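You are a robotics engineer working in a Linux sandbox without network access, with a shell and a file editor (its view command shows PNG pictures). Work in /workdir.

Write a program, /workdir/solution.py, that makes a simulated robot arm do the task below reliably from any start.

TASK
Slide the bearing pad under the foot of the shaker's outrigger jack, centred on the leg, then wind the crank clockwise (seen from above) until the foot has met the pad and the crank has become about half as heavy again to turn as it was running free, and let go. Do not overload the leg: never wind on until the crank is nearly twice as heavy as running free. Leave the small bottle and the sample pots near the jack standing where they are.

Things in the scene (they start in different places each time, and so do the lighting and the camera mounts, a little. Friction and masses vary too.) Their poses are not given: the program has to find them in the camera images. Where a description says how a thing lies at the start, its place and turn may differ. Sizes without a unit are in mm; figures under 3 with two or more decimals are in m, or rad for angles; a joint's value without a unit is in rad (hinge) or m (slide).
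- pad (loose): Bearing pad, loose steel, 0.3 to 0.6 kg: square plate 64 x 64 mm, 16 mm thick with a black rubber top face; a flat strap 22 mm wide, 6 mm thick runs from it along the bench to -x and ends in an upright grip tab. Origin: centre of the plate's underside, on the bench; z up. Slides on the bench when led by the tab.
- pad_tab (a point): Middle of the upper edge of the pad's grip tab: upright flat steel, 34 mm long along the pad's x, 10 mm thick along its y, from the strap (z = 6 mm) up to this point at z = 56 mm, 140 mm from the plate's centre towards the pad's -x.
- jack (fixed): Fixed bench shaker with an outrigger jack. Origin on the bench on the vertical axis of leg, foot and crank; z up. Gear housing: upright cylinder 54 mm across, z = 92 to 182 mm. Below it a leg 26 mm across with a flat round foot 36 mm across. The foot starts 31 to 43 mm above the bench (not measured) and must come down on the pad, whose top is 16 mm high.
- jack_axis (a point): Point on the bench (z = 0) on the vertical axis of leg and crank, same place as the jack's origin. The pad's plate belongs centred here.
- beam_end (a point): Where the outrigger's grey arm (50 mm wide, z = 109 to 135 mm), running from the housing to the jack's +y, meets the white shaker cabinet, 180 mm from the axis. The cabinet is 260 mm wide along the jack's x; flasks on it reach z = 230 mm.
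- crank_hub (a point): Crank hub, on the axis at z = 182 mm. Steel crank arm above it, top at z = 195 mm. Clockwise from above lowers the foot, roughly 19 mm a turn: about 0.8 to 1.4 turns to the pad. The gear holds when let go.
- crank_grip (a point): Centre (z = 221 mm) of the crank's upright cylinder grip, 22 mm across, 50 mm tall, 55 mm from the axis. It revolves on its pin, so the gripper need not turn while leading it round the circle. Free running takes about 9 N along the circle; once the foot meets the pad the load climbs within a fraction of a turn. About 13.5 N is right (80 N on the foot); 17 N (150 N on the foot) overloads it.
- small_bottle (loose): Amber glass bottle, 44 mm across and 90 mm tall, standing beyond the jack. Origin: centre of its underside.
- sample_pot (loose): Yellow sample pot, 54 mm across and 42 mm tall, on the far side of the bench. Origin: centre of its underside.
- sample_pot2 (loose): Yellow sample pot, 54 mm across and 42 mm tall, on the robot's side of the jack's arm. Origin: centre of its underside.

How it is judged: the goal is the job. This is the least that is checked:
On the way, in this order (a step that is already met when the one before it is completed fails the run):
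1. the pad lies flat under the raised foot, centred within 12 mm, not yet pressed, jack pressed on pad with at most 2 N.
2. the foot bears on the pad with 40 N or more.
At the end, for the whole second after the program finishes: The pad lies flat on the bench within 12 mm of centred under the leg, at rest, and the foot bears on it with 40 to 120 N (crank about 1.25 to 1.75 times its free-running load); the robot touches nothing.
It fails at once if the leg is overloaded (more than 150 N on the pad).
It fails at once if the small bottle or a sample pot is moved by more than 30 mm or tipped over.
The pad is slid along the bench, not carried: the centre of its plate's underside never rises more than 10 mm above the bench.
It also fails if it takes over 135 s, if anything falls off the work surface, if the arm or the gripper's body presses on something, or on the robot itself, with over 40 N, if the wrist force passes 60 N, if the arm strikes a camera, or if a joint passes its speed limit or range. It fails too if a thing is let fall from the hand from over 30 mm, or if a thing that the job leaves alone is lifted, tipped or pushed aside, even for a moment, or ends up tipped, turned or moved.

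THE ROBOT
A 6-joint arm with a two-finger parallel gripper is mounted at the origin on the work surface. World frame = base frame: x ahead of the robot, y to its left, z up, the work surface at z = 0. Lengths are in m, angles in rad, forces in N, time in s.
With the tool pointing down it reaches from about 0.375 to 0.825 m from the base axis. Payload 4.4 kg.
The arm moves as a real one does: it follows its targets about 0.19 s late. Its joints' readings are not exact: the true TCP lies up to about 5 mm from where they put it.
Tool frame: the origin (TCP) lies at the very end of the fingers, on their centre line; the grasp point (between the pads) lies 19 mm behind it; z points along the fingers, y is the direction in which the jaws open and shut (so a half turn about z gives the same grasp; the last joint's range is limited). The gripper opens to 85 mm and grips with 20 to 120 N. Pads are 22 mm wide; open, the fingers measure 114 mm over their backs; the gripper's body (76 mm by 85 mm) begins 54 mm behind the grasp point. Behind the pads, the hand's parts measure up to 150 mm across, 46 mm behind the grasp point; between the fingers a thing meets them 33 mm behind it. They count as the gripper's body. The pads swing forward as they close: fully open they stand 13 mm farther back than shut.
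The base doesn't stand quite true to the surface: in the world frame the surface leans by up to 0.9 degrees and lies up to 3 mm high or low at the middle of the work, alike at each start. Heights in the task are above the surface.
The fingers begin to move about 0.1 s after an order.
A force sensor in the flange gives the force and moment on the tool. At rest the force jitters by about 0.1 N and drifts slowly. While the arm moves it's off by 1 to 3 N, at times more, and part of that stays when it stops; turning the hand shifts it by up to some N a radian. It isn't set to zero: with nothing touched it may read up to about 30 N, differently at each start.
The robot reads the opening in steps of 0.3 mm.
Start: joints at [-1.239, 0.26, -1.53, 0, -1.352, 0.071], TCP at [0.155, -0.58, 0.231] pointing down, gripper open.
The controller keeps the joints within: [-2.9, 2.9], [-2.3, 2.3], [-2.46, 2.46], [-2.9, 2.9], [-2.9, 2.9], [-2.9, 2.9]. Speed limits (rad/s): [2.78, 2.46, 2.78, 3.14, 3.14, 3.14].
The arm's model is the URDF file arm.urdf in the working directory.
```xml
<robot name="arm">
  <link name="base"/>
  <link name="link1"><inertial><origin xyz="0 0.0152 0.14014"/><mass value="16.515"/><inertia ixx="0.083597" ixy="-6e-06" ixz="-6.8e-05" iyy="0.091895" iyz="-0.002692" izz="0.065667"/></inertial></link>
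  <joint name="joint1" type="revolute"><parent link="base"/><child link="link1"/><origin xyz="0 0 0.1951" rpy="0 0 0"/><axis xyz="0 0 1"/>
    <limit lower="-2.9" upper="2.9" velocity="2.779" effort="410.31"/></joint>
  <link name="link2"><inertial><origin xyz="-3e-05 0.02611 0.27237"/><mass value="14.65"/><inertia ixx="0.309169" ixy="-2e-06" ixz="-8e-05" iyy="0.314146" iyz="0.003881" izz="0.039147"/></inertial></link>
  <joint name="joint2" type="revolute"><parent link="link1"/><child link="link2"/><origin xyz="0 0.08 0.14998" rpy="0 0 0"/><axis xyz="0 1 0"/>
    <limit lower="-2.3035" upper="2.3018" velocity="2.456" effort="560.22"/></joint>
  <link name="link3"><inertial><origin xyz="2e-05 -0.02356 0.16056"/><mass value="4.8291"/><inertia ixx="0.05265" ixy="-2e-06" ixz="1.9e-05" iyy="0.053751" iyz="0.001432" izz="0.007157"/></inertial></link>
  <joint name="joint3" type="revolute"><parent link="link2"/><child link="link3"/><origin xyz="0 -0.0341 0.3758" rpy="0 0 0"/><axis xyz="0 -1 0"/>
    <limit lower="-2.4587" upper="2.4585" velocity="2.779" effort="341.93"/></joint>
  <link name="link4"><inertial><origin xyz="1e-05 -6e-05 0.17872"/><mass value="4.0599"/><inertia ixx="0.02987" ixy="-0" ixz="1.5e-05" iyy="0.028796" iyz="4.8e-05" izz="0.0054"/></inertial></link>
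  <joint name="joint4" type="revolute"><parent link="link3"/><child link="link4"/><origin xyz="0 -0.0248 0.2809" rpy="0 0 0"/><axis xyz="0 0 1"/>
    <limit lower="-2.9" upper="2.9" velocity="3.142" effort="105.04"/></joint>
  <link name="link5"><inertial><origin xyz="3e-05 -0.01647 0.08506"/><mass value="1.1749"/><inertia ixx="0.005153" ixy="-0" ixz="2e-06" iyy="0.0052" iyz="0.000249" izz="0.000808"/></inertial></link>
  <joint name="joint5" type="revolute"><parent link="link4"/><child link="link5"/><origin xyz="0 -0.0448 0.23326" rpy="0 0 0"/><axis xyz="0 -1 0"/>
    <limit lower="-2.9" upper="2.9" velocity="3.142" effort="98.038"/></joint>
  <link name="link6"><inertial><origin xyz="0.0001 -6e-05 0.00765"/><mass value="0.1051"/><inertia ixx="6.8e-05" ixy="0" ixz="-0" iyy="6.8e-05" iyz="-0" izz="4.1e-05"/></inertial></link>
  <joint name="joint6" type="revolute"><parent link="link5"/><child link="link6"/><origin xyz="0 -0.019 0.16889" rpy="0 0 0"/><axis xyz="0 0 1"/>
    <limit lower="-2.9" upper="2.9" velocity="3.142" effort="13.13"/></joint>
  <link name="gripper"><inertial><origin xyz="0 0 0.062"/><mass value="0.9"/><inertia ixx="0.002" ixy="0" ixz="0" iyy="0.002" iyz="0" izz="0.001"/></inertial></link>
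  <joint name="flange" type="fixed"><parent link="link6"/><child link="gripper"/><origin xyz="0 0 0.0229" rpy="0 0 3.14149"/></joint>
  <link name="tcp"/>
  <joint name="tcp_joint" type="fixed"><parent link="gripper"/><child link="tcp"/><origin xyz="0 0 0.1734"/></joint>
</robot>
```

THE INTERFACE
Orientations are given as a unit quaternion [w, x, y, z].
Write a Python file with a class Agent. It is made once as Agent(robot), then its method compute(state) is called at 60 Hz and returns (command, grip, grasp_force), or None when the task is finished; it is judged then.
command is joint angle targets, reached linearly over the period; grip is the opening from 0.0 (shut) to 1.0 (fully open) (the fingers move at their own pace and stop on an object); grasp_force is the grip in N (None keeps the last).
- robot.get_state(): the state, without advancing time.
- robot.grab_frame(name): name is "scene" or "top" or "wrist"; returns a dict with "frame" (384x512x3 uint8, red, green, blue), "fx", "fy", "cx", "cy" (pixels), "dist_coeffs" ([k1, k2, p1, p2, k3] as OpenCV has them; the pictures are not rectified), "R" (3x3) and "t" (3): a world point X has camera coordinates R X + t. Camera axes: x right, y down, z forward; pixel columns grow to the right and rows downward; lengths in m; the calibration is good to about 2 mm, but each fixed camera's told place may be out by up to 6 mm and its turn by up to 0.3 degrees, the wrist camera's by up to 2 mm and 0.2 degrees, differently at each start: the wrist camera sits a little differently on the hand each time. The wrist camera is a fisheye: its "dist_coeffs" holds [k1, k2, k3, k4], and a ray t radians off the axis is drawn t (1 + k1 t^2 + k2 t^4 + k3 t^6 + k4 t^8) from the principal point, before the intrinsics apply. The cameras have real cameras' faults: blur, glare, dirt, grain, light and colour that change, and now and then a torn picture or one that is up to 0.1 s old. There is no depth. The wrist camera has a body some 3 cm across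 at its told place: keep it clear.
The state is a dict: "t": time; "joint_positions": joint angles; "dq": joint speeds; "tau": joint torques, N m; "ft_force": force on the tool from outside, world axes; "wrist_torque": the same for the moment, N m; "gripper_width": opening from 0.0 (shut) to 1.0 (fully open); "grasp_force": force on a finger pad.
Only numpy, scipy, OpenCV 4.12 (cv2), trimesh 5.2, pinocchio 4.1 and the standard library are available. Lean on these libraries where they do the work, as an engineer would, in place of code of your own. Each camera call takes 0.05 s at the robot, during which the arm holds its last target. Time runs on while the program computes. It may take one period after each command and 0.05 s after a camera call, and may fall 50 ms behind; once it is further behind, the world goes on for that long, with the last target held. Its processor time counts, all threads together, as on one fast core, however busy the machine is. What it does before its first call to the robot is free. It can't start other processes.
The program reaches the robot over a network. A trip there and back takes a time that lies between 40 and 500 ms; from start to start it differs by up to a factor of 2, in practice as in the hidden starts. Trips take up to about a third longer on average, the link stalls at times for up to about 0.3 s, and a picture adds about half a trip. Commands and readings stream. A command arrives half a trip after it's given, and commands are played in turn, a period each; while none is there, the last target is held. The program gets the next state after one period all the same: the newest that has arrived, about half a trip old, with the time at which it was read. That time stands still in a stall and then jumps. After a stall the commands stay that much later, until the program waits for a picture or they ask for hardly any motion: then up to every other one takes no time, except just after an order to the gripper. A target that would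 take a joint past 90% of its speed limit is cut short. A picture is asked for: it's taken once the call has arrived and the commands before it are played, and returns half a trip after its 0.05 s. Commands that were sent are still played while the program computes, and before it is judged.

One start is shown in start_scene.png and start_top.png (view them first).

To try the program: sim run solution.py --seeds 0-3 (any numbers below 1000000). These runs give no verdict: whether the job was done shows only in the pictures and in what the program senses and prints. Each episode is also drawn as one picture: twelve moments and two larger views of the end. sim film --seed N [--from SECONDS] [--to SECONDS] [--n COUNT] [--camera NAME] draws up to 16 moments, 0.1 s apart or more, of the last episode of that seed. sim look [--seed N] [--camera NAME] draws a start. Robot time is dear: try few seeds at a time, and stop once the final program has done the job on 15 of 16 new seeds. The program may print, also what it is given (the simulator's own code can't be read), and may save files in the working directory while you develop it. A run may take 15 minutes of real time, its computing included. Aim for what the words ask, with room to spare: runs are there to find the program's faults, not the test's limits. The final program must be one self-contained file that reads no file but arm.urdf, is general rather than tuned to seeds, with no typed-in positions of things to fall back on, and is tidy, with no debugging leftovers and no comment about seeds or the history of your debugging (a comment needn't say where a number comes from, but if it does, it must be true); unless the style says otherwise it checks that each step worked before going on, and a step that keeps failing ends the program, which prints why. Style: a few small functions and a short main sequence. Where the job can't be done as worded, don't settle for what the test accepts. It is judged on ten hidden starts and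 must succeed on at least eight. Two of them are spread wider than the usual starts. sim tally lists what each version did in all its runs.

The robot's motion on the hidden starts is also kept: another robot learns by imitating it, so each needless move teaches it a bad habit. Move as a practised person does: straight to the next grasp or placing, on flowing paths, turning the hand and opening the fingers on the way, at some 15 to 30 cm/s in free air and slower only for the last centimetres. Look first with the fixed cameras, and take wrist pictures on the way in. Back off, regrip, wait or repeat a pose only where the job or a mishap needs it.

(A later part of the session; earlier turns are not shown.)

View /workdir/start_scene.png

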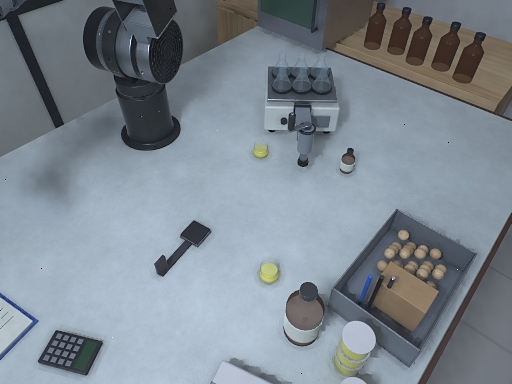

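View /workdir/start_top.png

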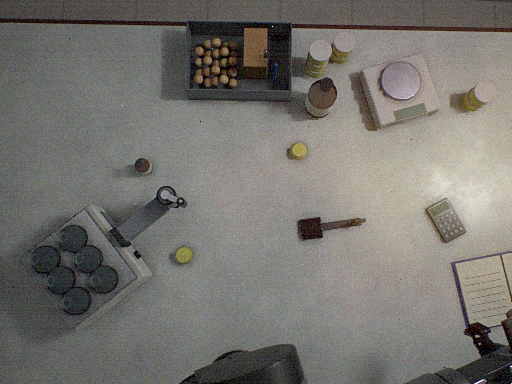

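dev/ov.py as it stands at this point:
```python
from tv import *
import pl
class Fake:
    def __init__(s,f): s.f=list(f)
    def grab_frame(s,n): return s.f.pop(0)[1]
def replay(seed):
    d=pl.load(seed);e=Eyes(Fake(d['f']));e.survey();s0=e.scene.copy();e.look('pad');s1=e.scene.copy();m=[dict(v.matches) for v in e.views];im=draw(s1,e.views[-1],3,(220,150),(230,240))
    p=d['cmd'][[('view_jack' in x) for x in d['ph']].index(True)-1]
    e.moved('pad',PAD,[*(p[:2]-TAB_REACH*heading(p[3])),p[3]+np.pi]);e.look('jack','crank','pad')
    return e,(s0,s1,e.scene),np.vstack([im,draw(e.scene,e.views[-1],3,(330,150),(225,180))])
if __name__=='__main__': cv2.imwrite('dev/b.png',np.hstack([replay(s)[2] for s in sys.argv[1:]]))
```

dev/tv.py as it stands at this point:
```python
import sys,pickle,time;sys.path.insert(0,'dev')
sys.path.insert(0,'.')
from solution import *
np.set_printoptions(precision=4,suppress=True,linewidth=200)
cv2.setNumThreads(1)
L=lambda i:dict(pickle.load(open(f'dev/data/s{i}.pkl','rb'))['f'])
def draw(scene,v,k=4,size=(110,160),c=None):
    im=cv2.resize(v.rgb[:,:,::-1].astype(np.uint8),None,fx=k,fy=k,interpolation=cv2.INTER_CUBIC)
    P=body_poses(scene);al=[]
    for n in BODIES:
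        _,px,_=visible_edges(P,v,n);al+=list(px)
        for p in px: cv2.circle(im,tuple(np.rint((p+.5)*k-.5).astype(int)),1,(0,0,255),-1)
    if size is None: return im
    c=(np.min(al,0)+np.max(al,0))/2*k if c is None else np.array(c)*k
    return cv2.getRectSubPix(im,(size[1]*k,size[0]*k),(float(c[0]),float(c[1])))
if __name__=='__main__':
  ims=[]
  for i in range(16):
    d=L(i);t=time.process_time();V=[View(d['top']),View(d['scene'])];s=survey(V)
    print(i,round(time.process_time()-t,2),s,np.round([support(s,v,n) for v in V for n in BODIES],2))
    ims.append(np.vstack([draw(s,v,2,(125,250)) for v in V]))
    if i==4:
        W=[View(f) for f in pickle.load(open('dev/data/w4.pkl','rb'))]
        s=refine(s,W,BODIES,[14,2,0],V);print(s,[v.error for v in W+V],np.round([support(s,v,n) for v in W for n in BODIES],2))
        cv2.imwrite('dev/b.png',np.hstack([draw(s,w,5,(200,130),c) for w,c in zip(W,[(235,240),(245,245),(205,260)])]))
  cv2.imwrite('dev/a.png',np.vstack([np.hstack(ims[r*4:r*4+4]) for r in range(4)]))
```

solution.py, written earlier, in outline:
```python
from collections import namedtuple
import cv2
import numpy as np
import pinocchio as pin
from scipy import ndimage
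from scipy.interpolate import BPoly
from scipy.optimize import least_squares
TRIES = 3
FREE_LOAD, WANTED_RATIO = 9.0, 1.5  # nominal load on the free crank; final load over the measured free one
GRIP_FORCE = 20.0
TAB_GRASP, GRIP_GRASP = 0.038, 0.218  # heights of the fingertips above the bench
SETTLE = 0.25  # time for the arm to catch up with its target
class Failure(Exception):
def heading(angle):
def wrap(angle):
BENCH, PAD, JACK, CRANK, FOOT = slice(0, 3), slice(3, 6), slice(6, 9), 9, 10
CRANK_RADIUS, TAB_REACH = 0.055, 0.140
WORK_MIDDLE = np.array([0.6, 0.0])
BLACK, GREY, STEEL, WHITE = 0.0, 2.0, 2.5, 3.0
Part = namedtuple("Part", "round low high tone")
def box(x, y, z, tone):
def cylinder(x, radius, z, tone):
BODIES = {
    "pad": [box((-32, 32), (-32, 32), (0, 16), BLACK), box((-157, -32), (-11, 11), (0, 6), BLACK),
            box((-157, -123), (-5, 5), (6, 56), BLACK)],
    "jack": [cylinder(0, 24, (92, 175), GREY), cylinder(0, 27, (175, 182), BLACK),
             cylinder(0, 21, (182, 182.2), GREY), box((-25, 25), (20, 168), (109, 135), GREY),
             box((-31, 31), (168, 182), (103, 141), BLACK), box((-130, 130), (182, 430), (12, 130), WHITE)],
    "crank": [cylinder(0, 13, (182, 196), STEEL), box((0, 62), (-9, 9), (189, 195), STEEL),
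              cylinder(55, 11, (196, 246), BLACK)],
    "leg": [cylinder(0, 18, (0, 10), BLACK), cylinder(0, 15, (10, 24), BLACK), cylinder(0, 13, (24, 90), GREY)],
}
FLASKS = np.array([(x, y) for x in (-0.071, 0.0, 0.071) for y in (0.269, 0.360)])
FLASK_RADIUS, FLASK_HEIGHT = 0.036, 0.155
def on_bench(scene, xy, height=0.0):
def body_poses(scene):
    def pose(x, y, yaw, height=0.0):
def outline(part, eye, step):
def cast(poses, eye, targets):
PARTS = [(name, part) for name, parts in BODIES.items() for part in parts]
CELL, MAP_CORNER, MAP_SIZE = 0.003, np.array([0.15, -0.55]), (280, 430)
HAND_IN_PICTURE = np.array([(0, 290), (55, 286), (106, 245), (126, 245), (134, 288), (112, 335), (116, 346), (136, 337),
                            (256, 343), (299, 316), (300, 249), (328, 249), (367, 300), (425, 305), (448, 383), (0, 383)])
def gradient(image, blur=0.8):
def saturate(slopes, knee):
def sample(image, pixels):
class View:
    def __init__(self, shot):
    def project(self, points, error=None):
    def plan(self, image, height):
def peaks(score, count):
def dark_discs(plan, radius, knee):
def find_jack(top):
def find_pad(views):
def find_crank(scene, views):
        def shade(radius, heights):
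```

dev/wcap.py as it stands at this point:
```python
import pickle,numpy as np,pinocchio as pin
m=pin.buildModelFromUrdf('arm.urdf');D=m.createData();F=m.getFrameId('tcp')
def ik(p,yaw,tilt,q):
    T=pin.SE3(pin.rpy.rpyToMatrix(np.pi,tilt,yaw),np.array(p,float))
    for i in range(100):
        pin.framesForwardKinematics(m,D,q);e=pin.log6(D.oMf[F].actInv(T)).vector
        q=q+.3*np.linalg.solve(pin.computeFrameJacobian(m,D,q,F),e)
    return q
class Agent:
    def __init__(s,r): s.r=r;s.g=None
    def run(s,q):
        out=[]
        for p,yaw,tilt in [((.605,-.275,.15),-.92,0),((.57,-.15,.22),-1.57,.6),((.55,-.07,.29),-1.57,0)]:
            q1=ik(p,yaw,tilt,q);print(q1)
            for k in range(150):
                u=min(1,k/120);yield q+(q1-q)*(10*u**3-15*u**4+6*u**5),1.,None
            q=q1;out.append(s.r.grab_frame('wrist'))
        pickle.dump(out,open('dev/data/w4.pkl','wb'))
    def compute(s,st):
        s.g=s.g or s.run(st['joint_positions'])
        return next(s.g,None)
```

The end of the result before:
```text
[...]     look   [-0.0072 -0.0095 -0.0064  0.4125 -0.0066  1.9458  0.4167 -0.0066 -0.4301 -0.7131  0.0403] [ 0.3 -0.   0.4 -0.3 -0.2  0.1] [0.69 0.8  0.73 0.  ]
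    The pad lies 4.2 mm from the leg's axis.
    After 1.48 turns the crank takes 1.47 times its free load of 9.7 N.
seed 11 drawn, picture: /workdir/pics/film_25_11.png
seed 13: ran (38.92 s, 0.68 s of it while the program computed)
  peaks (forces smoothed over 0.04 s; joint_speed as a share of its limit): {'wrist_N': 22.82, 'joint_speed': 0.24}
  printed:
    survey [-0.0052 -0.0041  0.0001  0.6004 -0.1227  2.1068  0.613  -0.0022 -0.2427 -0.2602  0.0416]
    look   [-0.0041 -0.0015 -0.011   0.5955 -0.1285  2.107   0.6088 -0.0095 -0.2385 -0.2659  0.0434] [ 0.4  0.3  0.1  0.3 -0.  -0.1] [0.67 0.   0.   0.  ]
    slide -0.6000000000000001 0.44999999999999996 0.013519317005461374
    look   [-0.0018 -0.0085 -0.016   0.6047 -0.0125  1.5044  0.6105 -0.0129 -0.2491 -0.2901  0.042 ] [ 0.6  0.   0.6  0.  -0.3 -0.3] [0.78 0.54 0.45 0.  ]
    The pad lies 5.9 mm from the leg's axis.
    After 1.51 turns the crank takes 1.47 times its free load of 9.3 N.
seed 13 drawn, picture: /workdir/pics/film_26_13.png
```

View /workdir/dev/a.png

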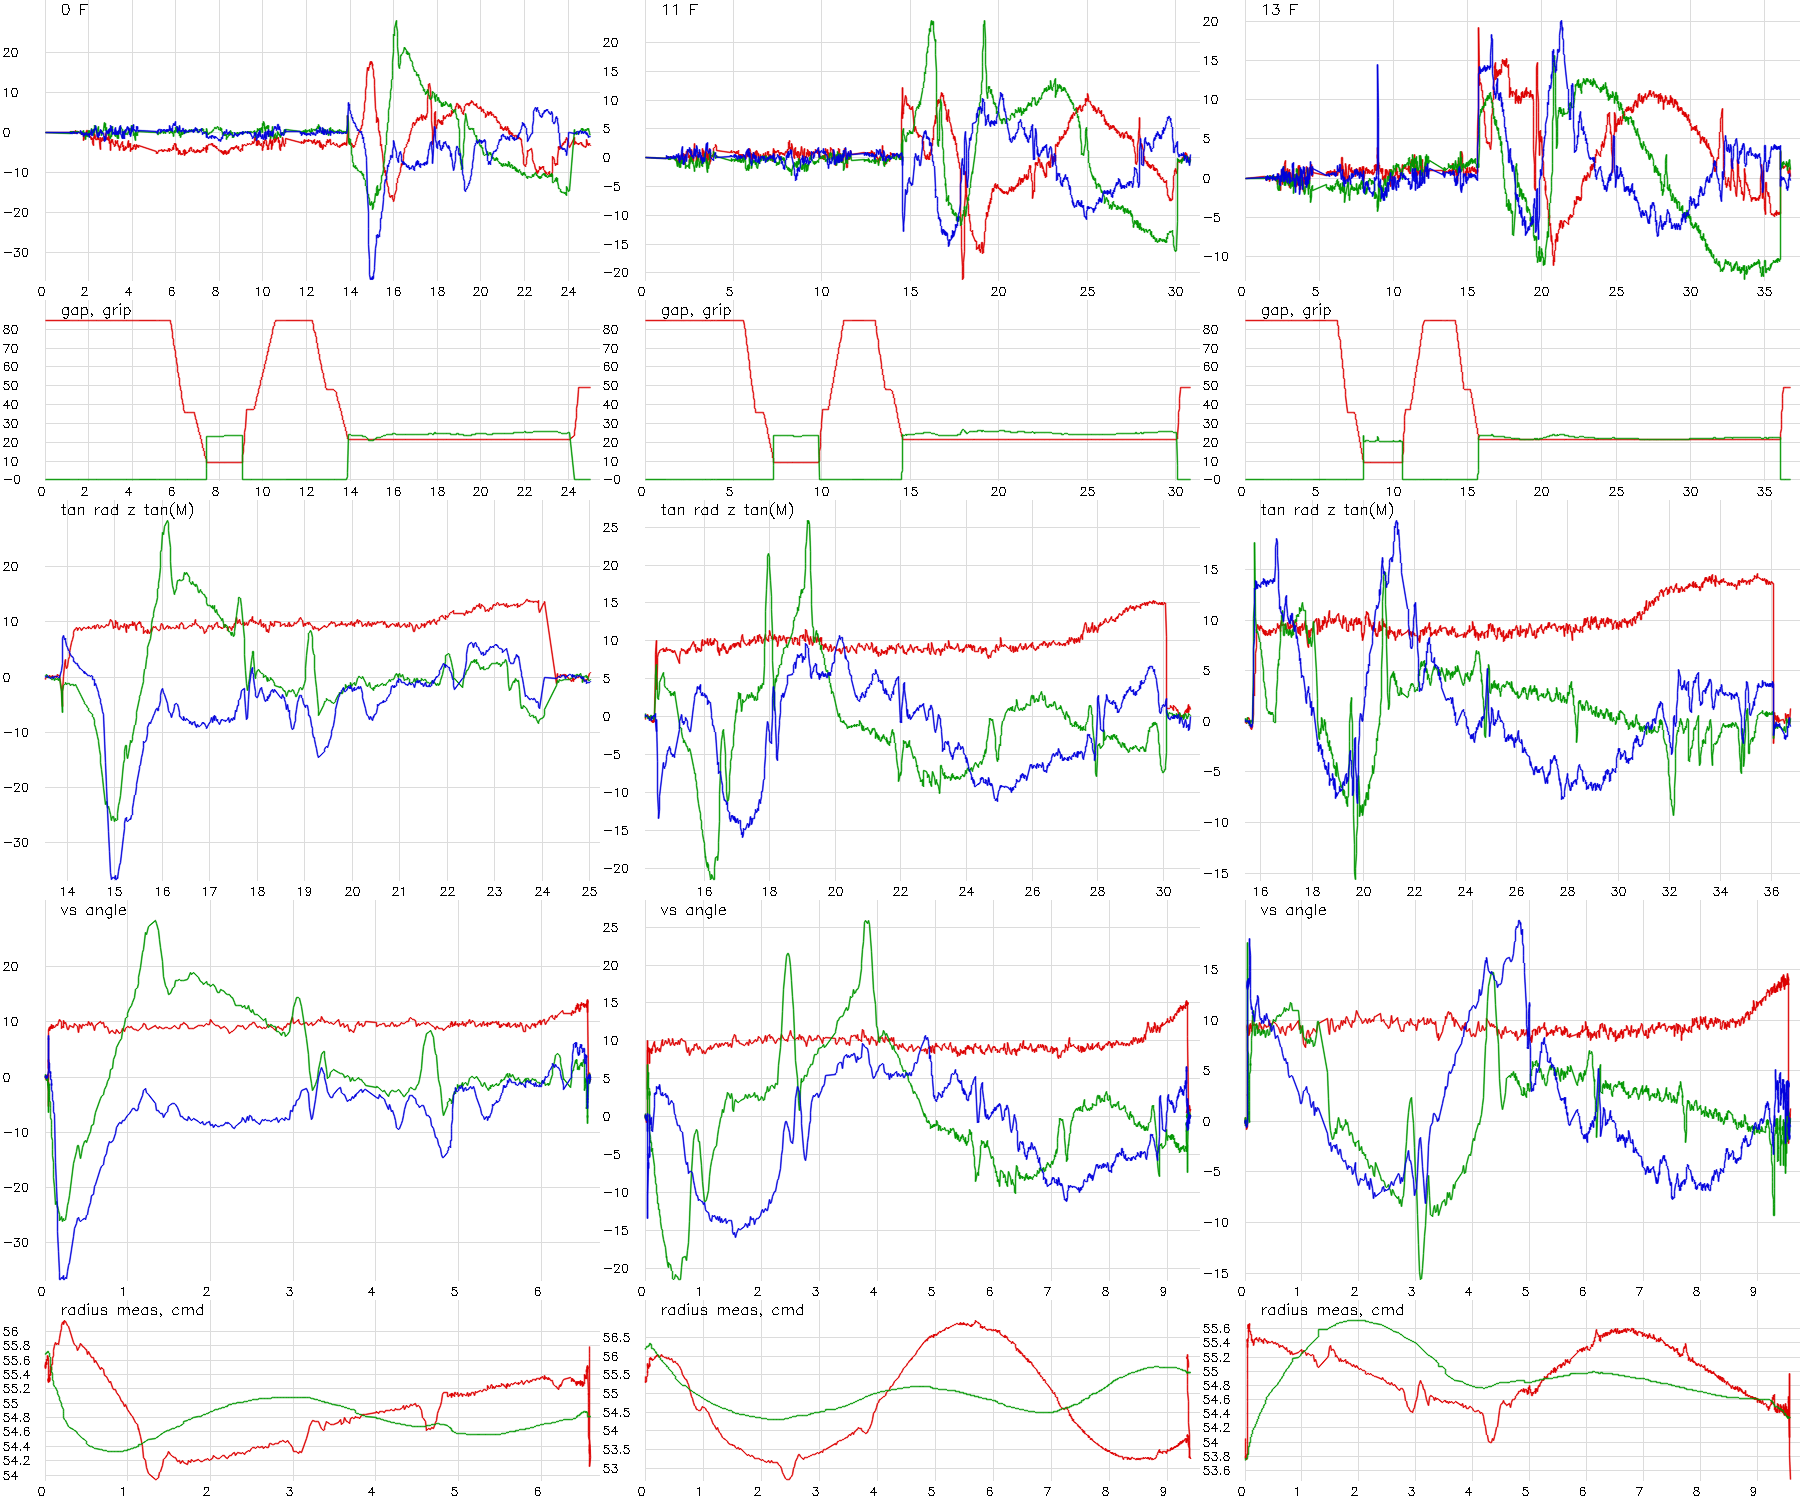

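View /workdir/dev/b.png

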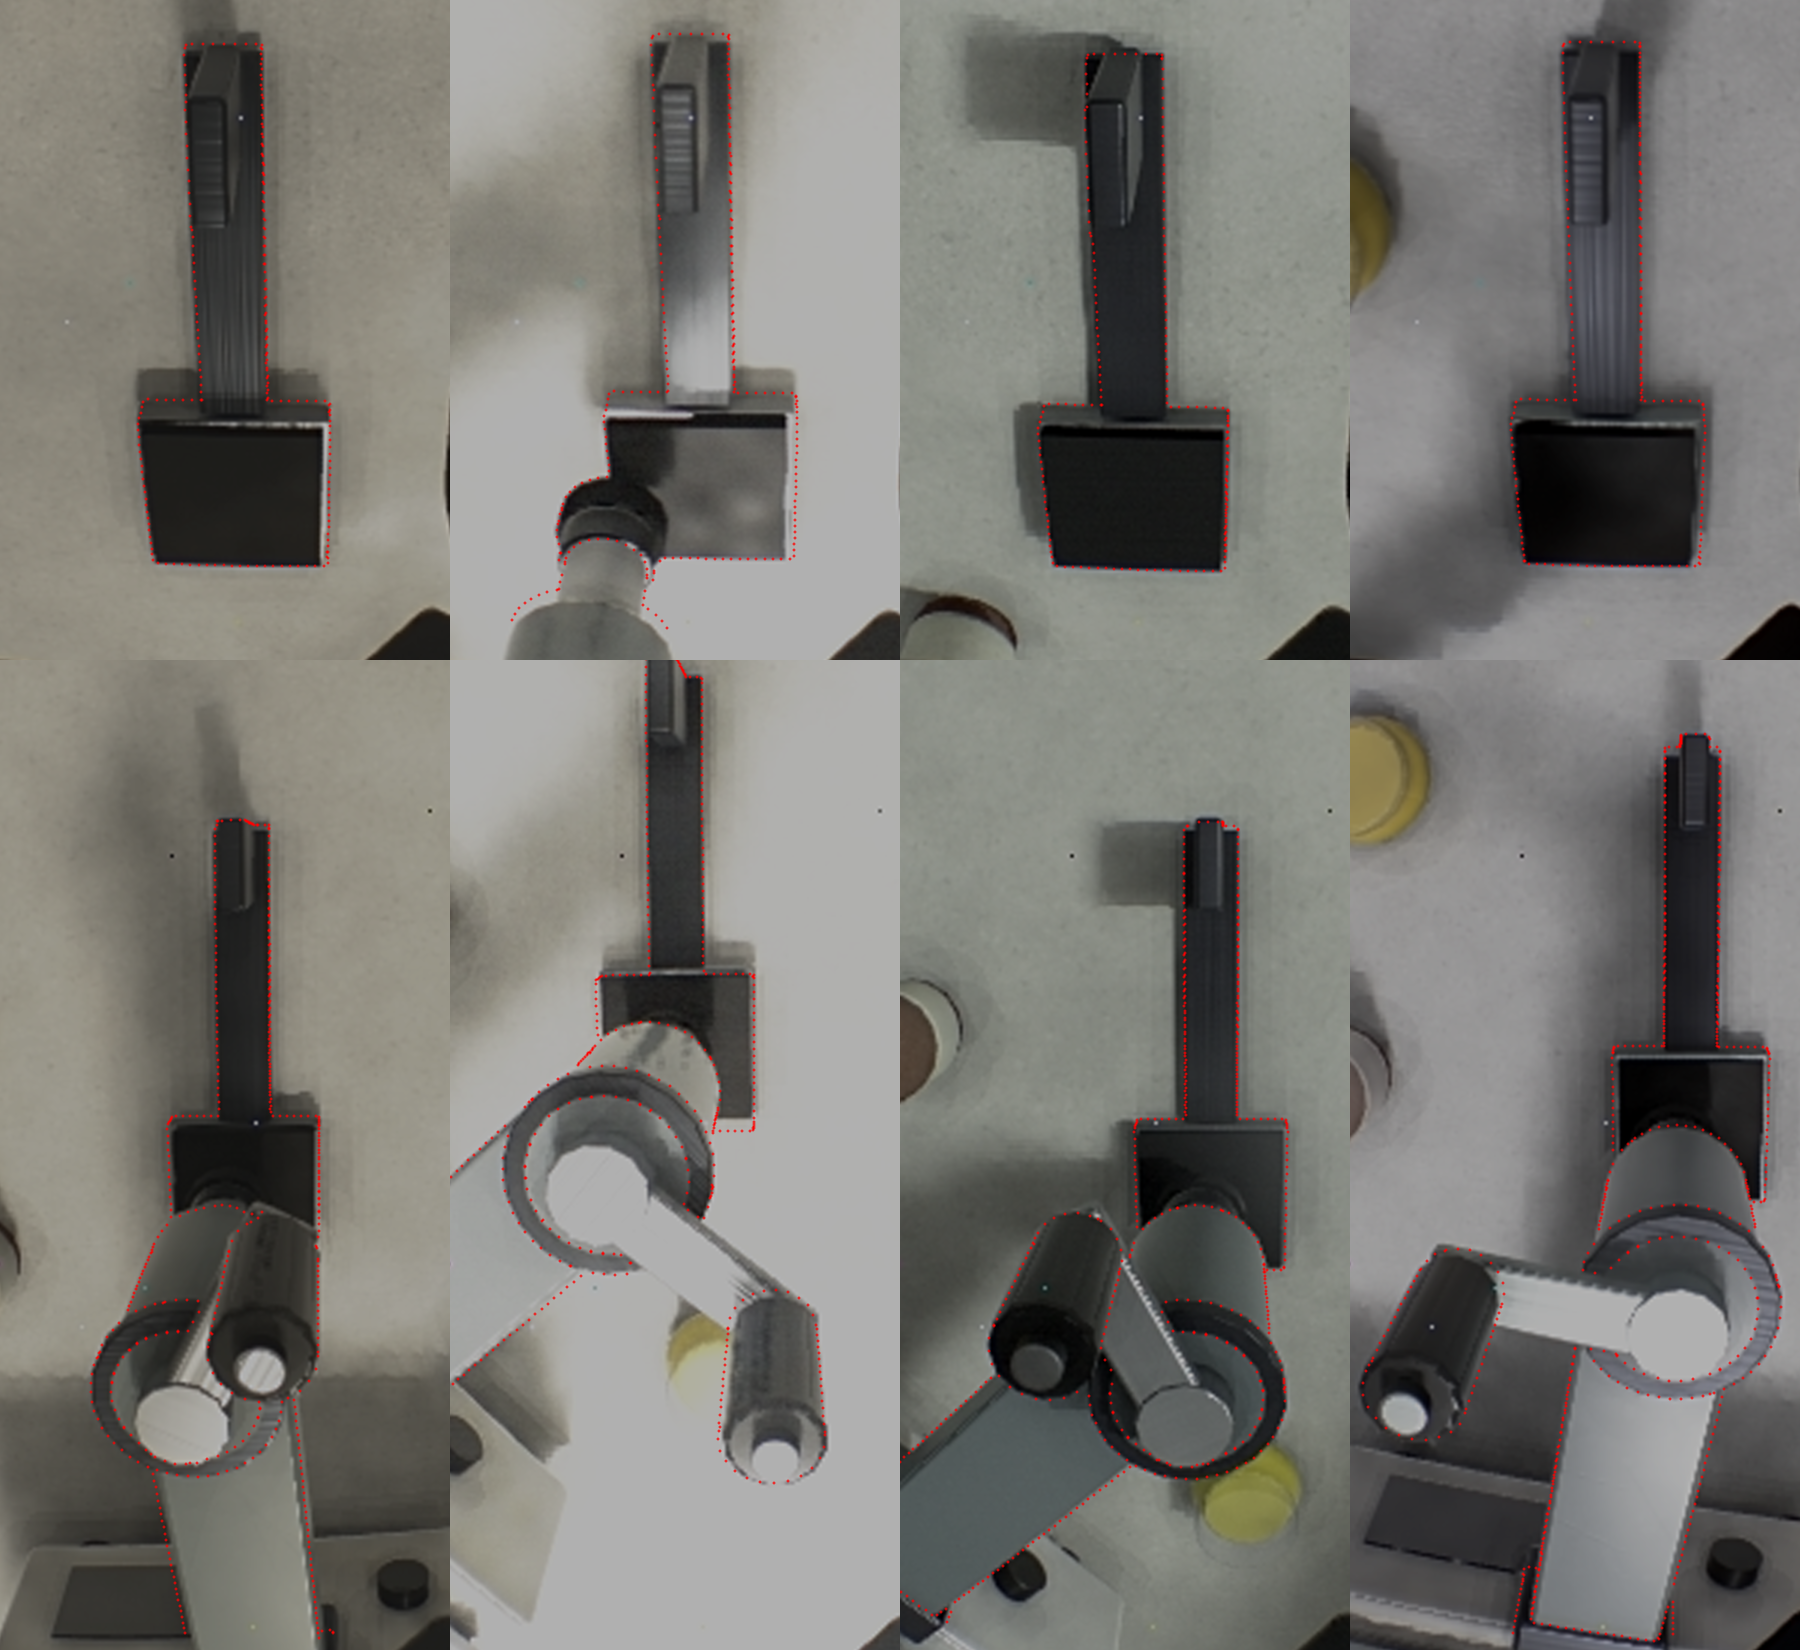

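```bash
cd /workdir; cat > dev/bias.py <<'E'
from ov import *
import solution
np.set_printoptions(precision=1)
A=Arm()
for seed in sys.argv[1:]:
    d=pl.load(seed);e,(s0,s1,s2),_=replay(seed)
    h=np.nonzero(d['w']<.13)[0]
    def pad(k):
        T=A.forward(d['q'][k]);y=pin.rpy.matrixToRpy(T.rotation)[2];return np.array([*(T.translation[:2]-.14*heading(y)),y+np.pi])
    top=View(d['f'][0][1]);top.error=e.views[0].error;st=refine(s1,[top],BODIES,[2,0,0])
    w=View(d['f'][3][1]);sw=refine(s2,[w],BODIES,[4,0,0])
    print(seed,'grasp-seen',1e3*(pad(h[2])-s1[PAD]),'rel-target',1e3*(pad(h[-1])[:2]-s1[JACK][:2]),'seen2-rel',1e3*(sw[PAD]-pad(h[-1])),'jack2-1',1e3*(sw-s1)[6:8],'miss',1e3*(s2[3:5]-s2[6:8]),'miss(w)',1e3*(sw[3:5]-sw[6:8]),'toponly d',1e3*((st[6:8]-st[3:5])-(s1[6:8]-s1[3:5])),'bench',1e3*s1[:3],1e3*sw[:3])
E
python dev/bias.py 4 2 0 11 13
python - <<'E'
import sys;sys.path.insert(0,'dev')
from tv import *
rows=[]
for i in (12,14,10):
    d=L(i);V=[View(d['top']),View(d['scene'])]
    from ov import Fake
    e=Eyes(Fake([(0,d['top']),(0,d['scene'])]));e.survey();s=e.scene;P=body_poses(s)
    rows.append(np.hstack([draw(s,v,7,(80,70),v.project((P[n][1]+P[n][0]@o)[None])[0]) for v in e.views for n,o in (('jack',[0,.07,.13]),('pad',[-.06,0,0]))]))
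cv2.imwrite('dev/b.png',np.vstack(rows))
E
```

View /workdir/dev/b.png

```text
4 grasp-seen [ 0.8 -0.1  0.7] rel-target [ 0.6 -0.2] seen2-rel [ 2.8 -4.5 -3.5] jack2-1 [ 5.2 -6.8] miss [-1.7  2. ] miss(w) [-1.8  2.1] toponly d [ 3.  -2.1] bench [ -8.6 -10.4  -4.4] [-4.2 -4.7 -2.2]
2 grasp-seen [0.6 0.  0. ] rel-target [-0.  -0.4] seen2-rel [-2.  -2.8 -1.9] jack2-1 [ 2.5 -4.2] miss [-5.   0.9] miss(w) [-4.5  1. ] toponly d [1.6 0.9] bench [-4.4 -6.6 -6. ] [-6.  -5.2  2.9]
0 grasp-seen [0.8 0.6 0.2] rel-target [-0.1  0.6] seen2-rel [-1.1  0.4 -0.3] jack2-1 [ 1.8 -1.4] miss [-2.8  2.2] miss(w) [-3.1  2.4] toponly d [1.4 0.6] bench [ -4.2  -8.3 -14.8] [-2.  -4.7 -9. ]
11 grasp-seen [ 1.1 -0.1  0.1] rel-target [ 0.5 -0.2] seen2-rel [-0.2 -5.3  0.2] jack2-1 [ 4.3 -5.4] miss [-4.2  0.1] miss(w) [-4.  -0.1] toponly d [3.5 2.1] bench [ -9.  -14.8  -3.8] [-7.  -9.4 -5.9]
13 grasp-seen [ 0.7  0.5 -0.2] rel-target [-1.6  0.3] seen2-rel [-2.4 -4.1 -3.8] jack2-1 [ 1.8 -3.6] miss [-5.9  0.4] miss(w) [-5.9 -0.2] toponly d [0.6 0.2] bench [ -4.1  -1.5 -11. ] [ -2.1  -8.  -15.9]
```

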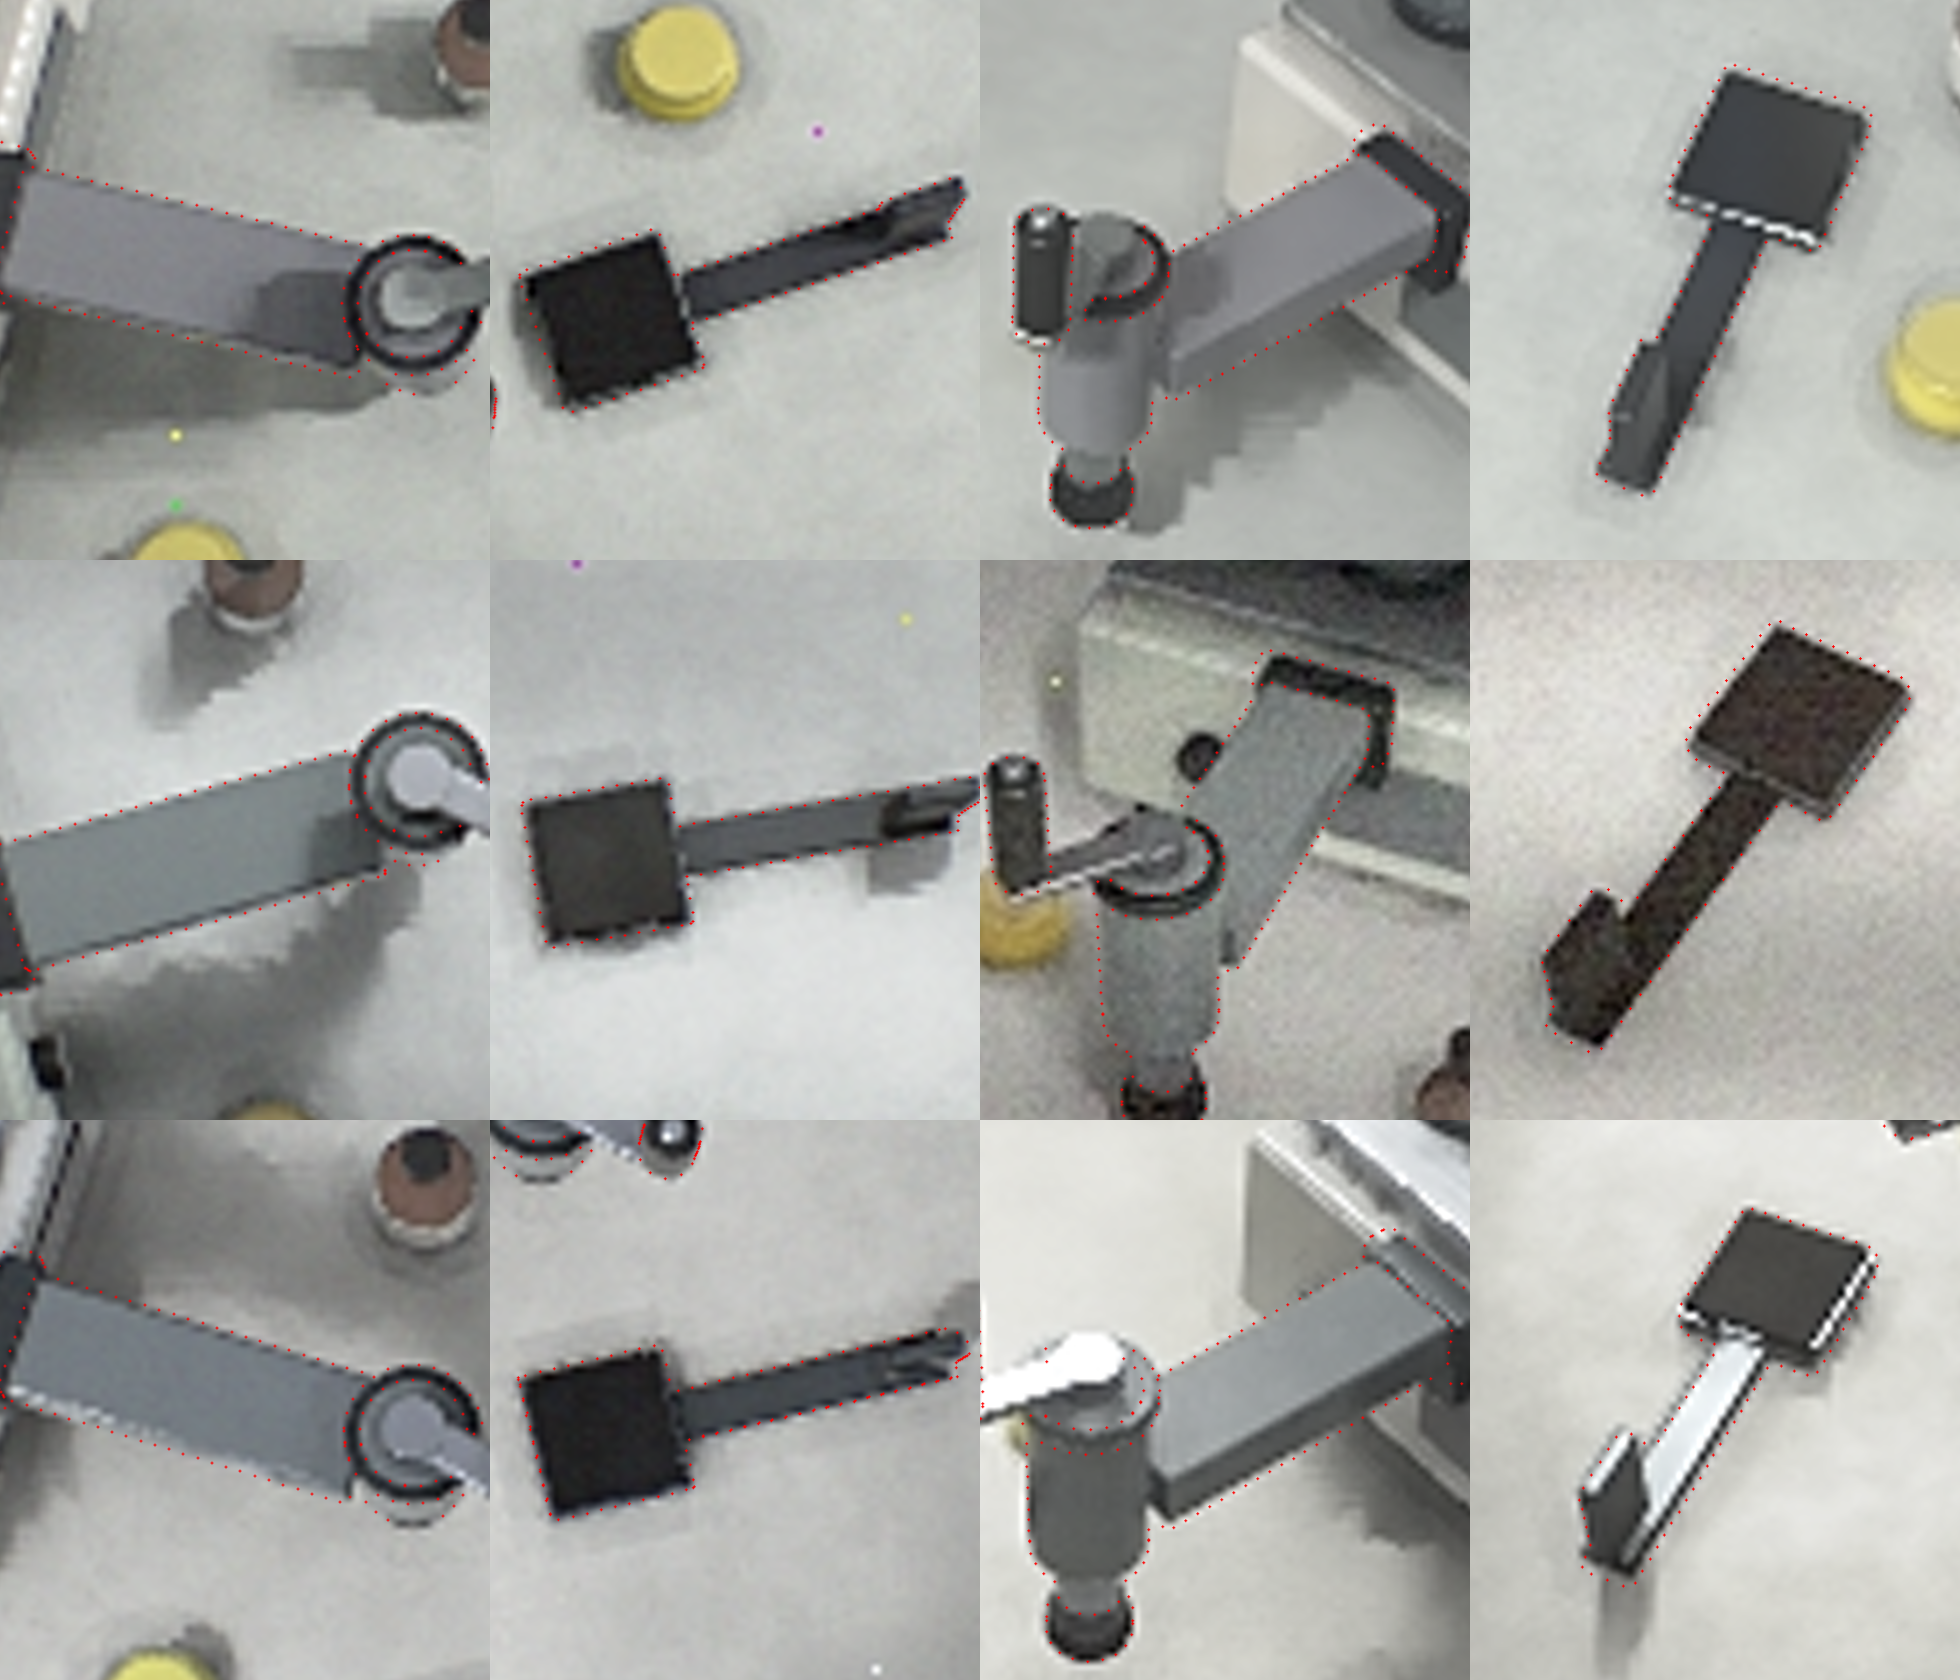

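```bash
cd /workdir; cat > dev/cal.py <<'E'
from ov import *
import solution as S
D=dict(base=32,basez=12,rub=31,rubz=16,strap=11,strapz=6,end=-157,tabw=5,tabz=56,hr=24,hz=92,ring=27,r0=175,r1=182,inner=21,bw=24.5,b0=110,b1=134,by=22,cy=168,cy1=182,cw=30,c0=104,c1=140,gr=11,g0=196,g1=246,fr=18,fz=10,nr=15,nz=24,lr=13,hub=13,aw=9)
def build(d):
    globals().update({'_'+k:v for k,v in d.items()})
    return {"pad":[box((-_base,_base),(-_base,_base),(0,_basez),BLACK),box((-_rub,_rub),(-_rub,_rub),(_basez,_rubz),BLACK),box((_end,-_base),(-_strap,_strap),(0,_strapz),BLACK),box((_end,-123),(-_tabw,_tabw),(_strapz,_tabz),BLACK)],
    "jack":[cylinder(0,_hr,(_hz,_r0),GREY),cylinder(0,_ring,(_r0,_r1),BLACK),cylinder(0,_inner,(_r1,_r1+.2),GREY),box((-_bw,_bw),(_by,_cy),(_b0,_b1),GREY),box((-_cw,_cw),(_cy,_cy1),(_c0,_c1),BLACK),box((-130,130),(_cy1,430),(12,130),WHITE)],
    "crank":[cylinder(0,_hub,(182,196),STEEL),box((0,62),(-_aw,_aw),(189,195),STEEL),cylinder(55,_gr,(_g0,_g1),BLACK)],
    "leg":[cylinder(0,_fr,(0,_fz),BLACK),cylinder(0,_nr,(_fz,_nz),BLACK),cylinder(0,_lr,(_nz,90),GREY)]}
def use(B):
    S.BODIES.clear();S.BODIES.update(B);S.PARTS[:]=[(n,p) for n,ps in B.items() for p in ps]
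def sets():
    for i in range(16):
        d=L(i);e=Eyes(Fake([(0,d['top']),(0,d['scene'])]*3));e.survey()
        if i==4:
            W=[View(f) for f in pickle.load(open('dev/data/w4.pkl','rb'))]
            for w in W: w.doubt=w.doubt*3
            yield refine(e.scene,W,BODIES,[14,2,0],e.views),e.views+W
        else: yield e.scene,e.views
    for s in sys.argv[1:]:
        e,(s0,s1,s2),_=replay(s);yield s2,e.views[-1:]
keys=list(D);D0=dict(D)
for it in range(4):
    B=build(D);use(B);Bs=[build({**D,k:D[k]+.1}) for k in keys];n=len(keys)+2
    H=np.zeros((n,n));g=np.zeros(n);tot=[]
    for sc,V in sets():
        x=np.concatenate([sc]+[v.error for v in V])
        f=lambda x:np.concatenate([misfit(body_poses(x),v,BODIES,er) for v,er in zip(V,x[11:].reshape(-1,6))])
        r=f(x);J=np.array([(f(x+1e-5*u)-r)/1e-5 for u in np.eye(len(x))]).T
        M0=[dict(v.matches) for v in V];K=[]
        for B2 in Bs:
            for v,m0 in zip(V,M0):
                for nm,m in m0.items():
                    P=m.points.copy()
                    for p,p2 in zip(B[nm],B2[nm]):
                        fr=(m.points-p.low)/(p.high-p.low);ins=((fr>-1e-6)&(fr<1+1e-6)).all(1)
                        on=abs(np.hypot(*(fr[:,:2]-.5).T)-.5)<1e-6 if p.round else (abs(abs(fr-.5)-.5)<1e-6).sum(1)>=2
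                        P[ins&on]=(p2.low+fr*(p2.high-p2.low))[ins&on]
                    v.matches[nm]=m._replace(points=P)
            K.append((f(x)-r)/.1)
        wr=np.concatenate([np.full(sum(len(m.points) for m in v.matches.values()),float(v.on_wrist)) for v in V])
        K=np.array(K+[wr,1-wr]).T;w=.5/(.25+r**2)
        pr=np.r_[1/np.array([0.004,0.01,0.01,0.02,0.02,0.2,0.02,0.02,0.2,0.3,0.005])**2,np.ones(6*len(V))];x0=x.copy();x0[3:11]=0
        A=J.T@(w[:,None]*J)+np.diag(pr);C=J.T@(w[:,None]*K)
        H+=K.T@(w[:,None]*K)-C.T@np.linalg.solve(A,C);g+=K.T@(w*r)-C.T@np.linalg.solve(A,J.T@(w*r)+pr*x0);tot.append([np.median(abs(r)),*sc[:3]])
    P=np.r_[np.full(len(keys),10.),1,1];dv=np.r_[[D[k]-D0[k] for k in keys],0,0]
    st=-np.linalg.solve(H+np.diag(P),g+P*dv)
    for k,s in zip(keys,st): D[k]+=s
    print(np.mean(tot,0),np.std(tot,0),'bias',st[-2:],{k:round(float(v),1) for k,v in D.items()})
E
python dev/cal.py 4 2 0 11 13
```

```text
[ 0.243 -0.004 -0.005 -0.002] [0.041 0.001 0.002 0.006] bias [-0.097  0.019] {'base': 31.5, 'basez': 12.0, 'rub': 30.6, 'rubz': 15.7, 'strap': 11.2, 'strapz': 5.9, 'end': -156.1, 'tabw': 4.8, 'tabz': 55.7, 'hr': 23.3, 'hz': 92.5, 'ring': 26.7, 'r0': 175.0, 'r1': 182.1, 'inner': 20.9, 'bw': 24.3, 'b0': 110.6, 'b1': 134.2, 'by': 21.9, 'cy': 167.0, 'cy1': 182.3, 'cw': 29.8, 'c0': 103.8, 'c1': 139.3, 'gr': 10.6, 'g0': 195.9, 'g1': 246.1, 'fr': 17.8, 'fz': 10.1, 'nr': 15.2, 'nz': 23.9, 'lr': 12.8, 'hub': 12.7, 'aw': 8.6}
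[ 0.201 -0.002 -0.005 -0.005] [0.043 0.001 0.002 0.007] bias [-0.116  0.021] {'base': 31.4, 'basez': 11.9, 'rub': 30.4, 'rubz': 15.6, 'strap': 11.3, 'strapz': 5.8, 'end': -156.0, 'tabw': 4.7, 'tabz': 55.7, 'hr': 23.1, 'hz': 92.6, 'ring': 26.6, 'r0': 175.0, 'r1': 182.1, 'inner': 20.8, 'bw': 24.3, 'b0': 110.7, 'b1': 134.3, 'by': 21.8, 'cy': 166.8, 'cy1': 182.5, 'cw': 29.8, 'c0': 103.8, 'c1': 139.2, 'gr': 10.4, 'g0': 196.1, 'g1': 246.3, 'fr': 17.8, 'fz': 10.0, 'nr': 15.2, 'nz': 23.9, 'lr': 12.8, 'hub': 12.6, 'aw': 8.4}
[ 0.2   -0.002 -0.005 -0.005] [0.051 0.001 0.003 0.007] bias [-0.115  0.027] {'base': 31.3, 'basez': 11.9, 'rub': 30.3, 'rubz': 15.6, 'strap': 11.3, 'strapz': 5.8, 'end': -156.0, 'tabw': 4.6, 'tabz': 55.7, 'hr': 23.0, 'hz': 92.6, 'ring': 26.6, 'r0': 175.0, 'r1': 182.1, 'inner': 20.8, 'bw': 24.3, 'b0': 110.7, 'b1': 134.3, 'by': 21.8, 'cy': 166.7, 'cy1': 182.6, 'cw': 29.8, 'c0': 103.8, 'c1': 139.2, 'gr': 10.4, 'g0': 196.1, 'g1': 246.3, 'fr': 17.8, 'fz': 10.0, 'nr': 15.2, 'nz': 23.9, 'lr': 12.8, 'hub': 12.5, 'aw': 8.3}
[ 0.198 -0.001 -0.005 -0.006] [0.051 0.001 0.003 0.007] bias [-0.115  0.031] {'base': 31.3, 'basez': 11.9, 'rub': 30.3, 'rubz': 15.6, 'strap': 11.3, 'strapz': 5.8, 'end': -156.1, 'tabw': 4.5, 'tabz': 55.7, 'hr': 22.9, 'hz': 92.6, 'ring': 26.5, 'r0': 175.0, 'r1': 182.1, 'inner': 20.8, 'bw': 24.2, 'b0': 110.7, 'b1': 134.3, 'by': 21.8, 'cy': 166.6, 'cy1': 182.6, 'cw': 29.7, 'c0': 103.8, 'c1': 139.2, 'gr': 10.4, 'g0': 196.1, 'g1': 246.3, 'fr': 17.8, 'fz': 10.0, 'nr': 15.2, 'nz': 23.9, 'lr': 12.8, 'hub': 12.5, 'aw': 8.2}
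```

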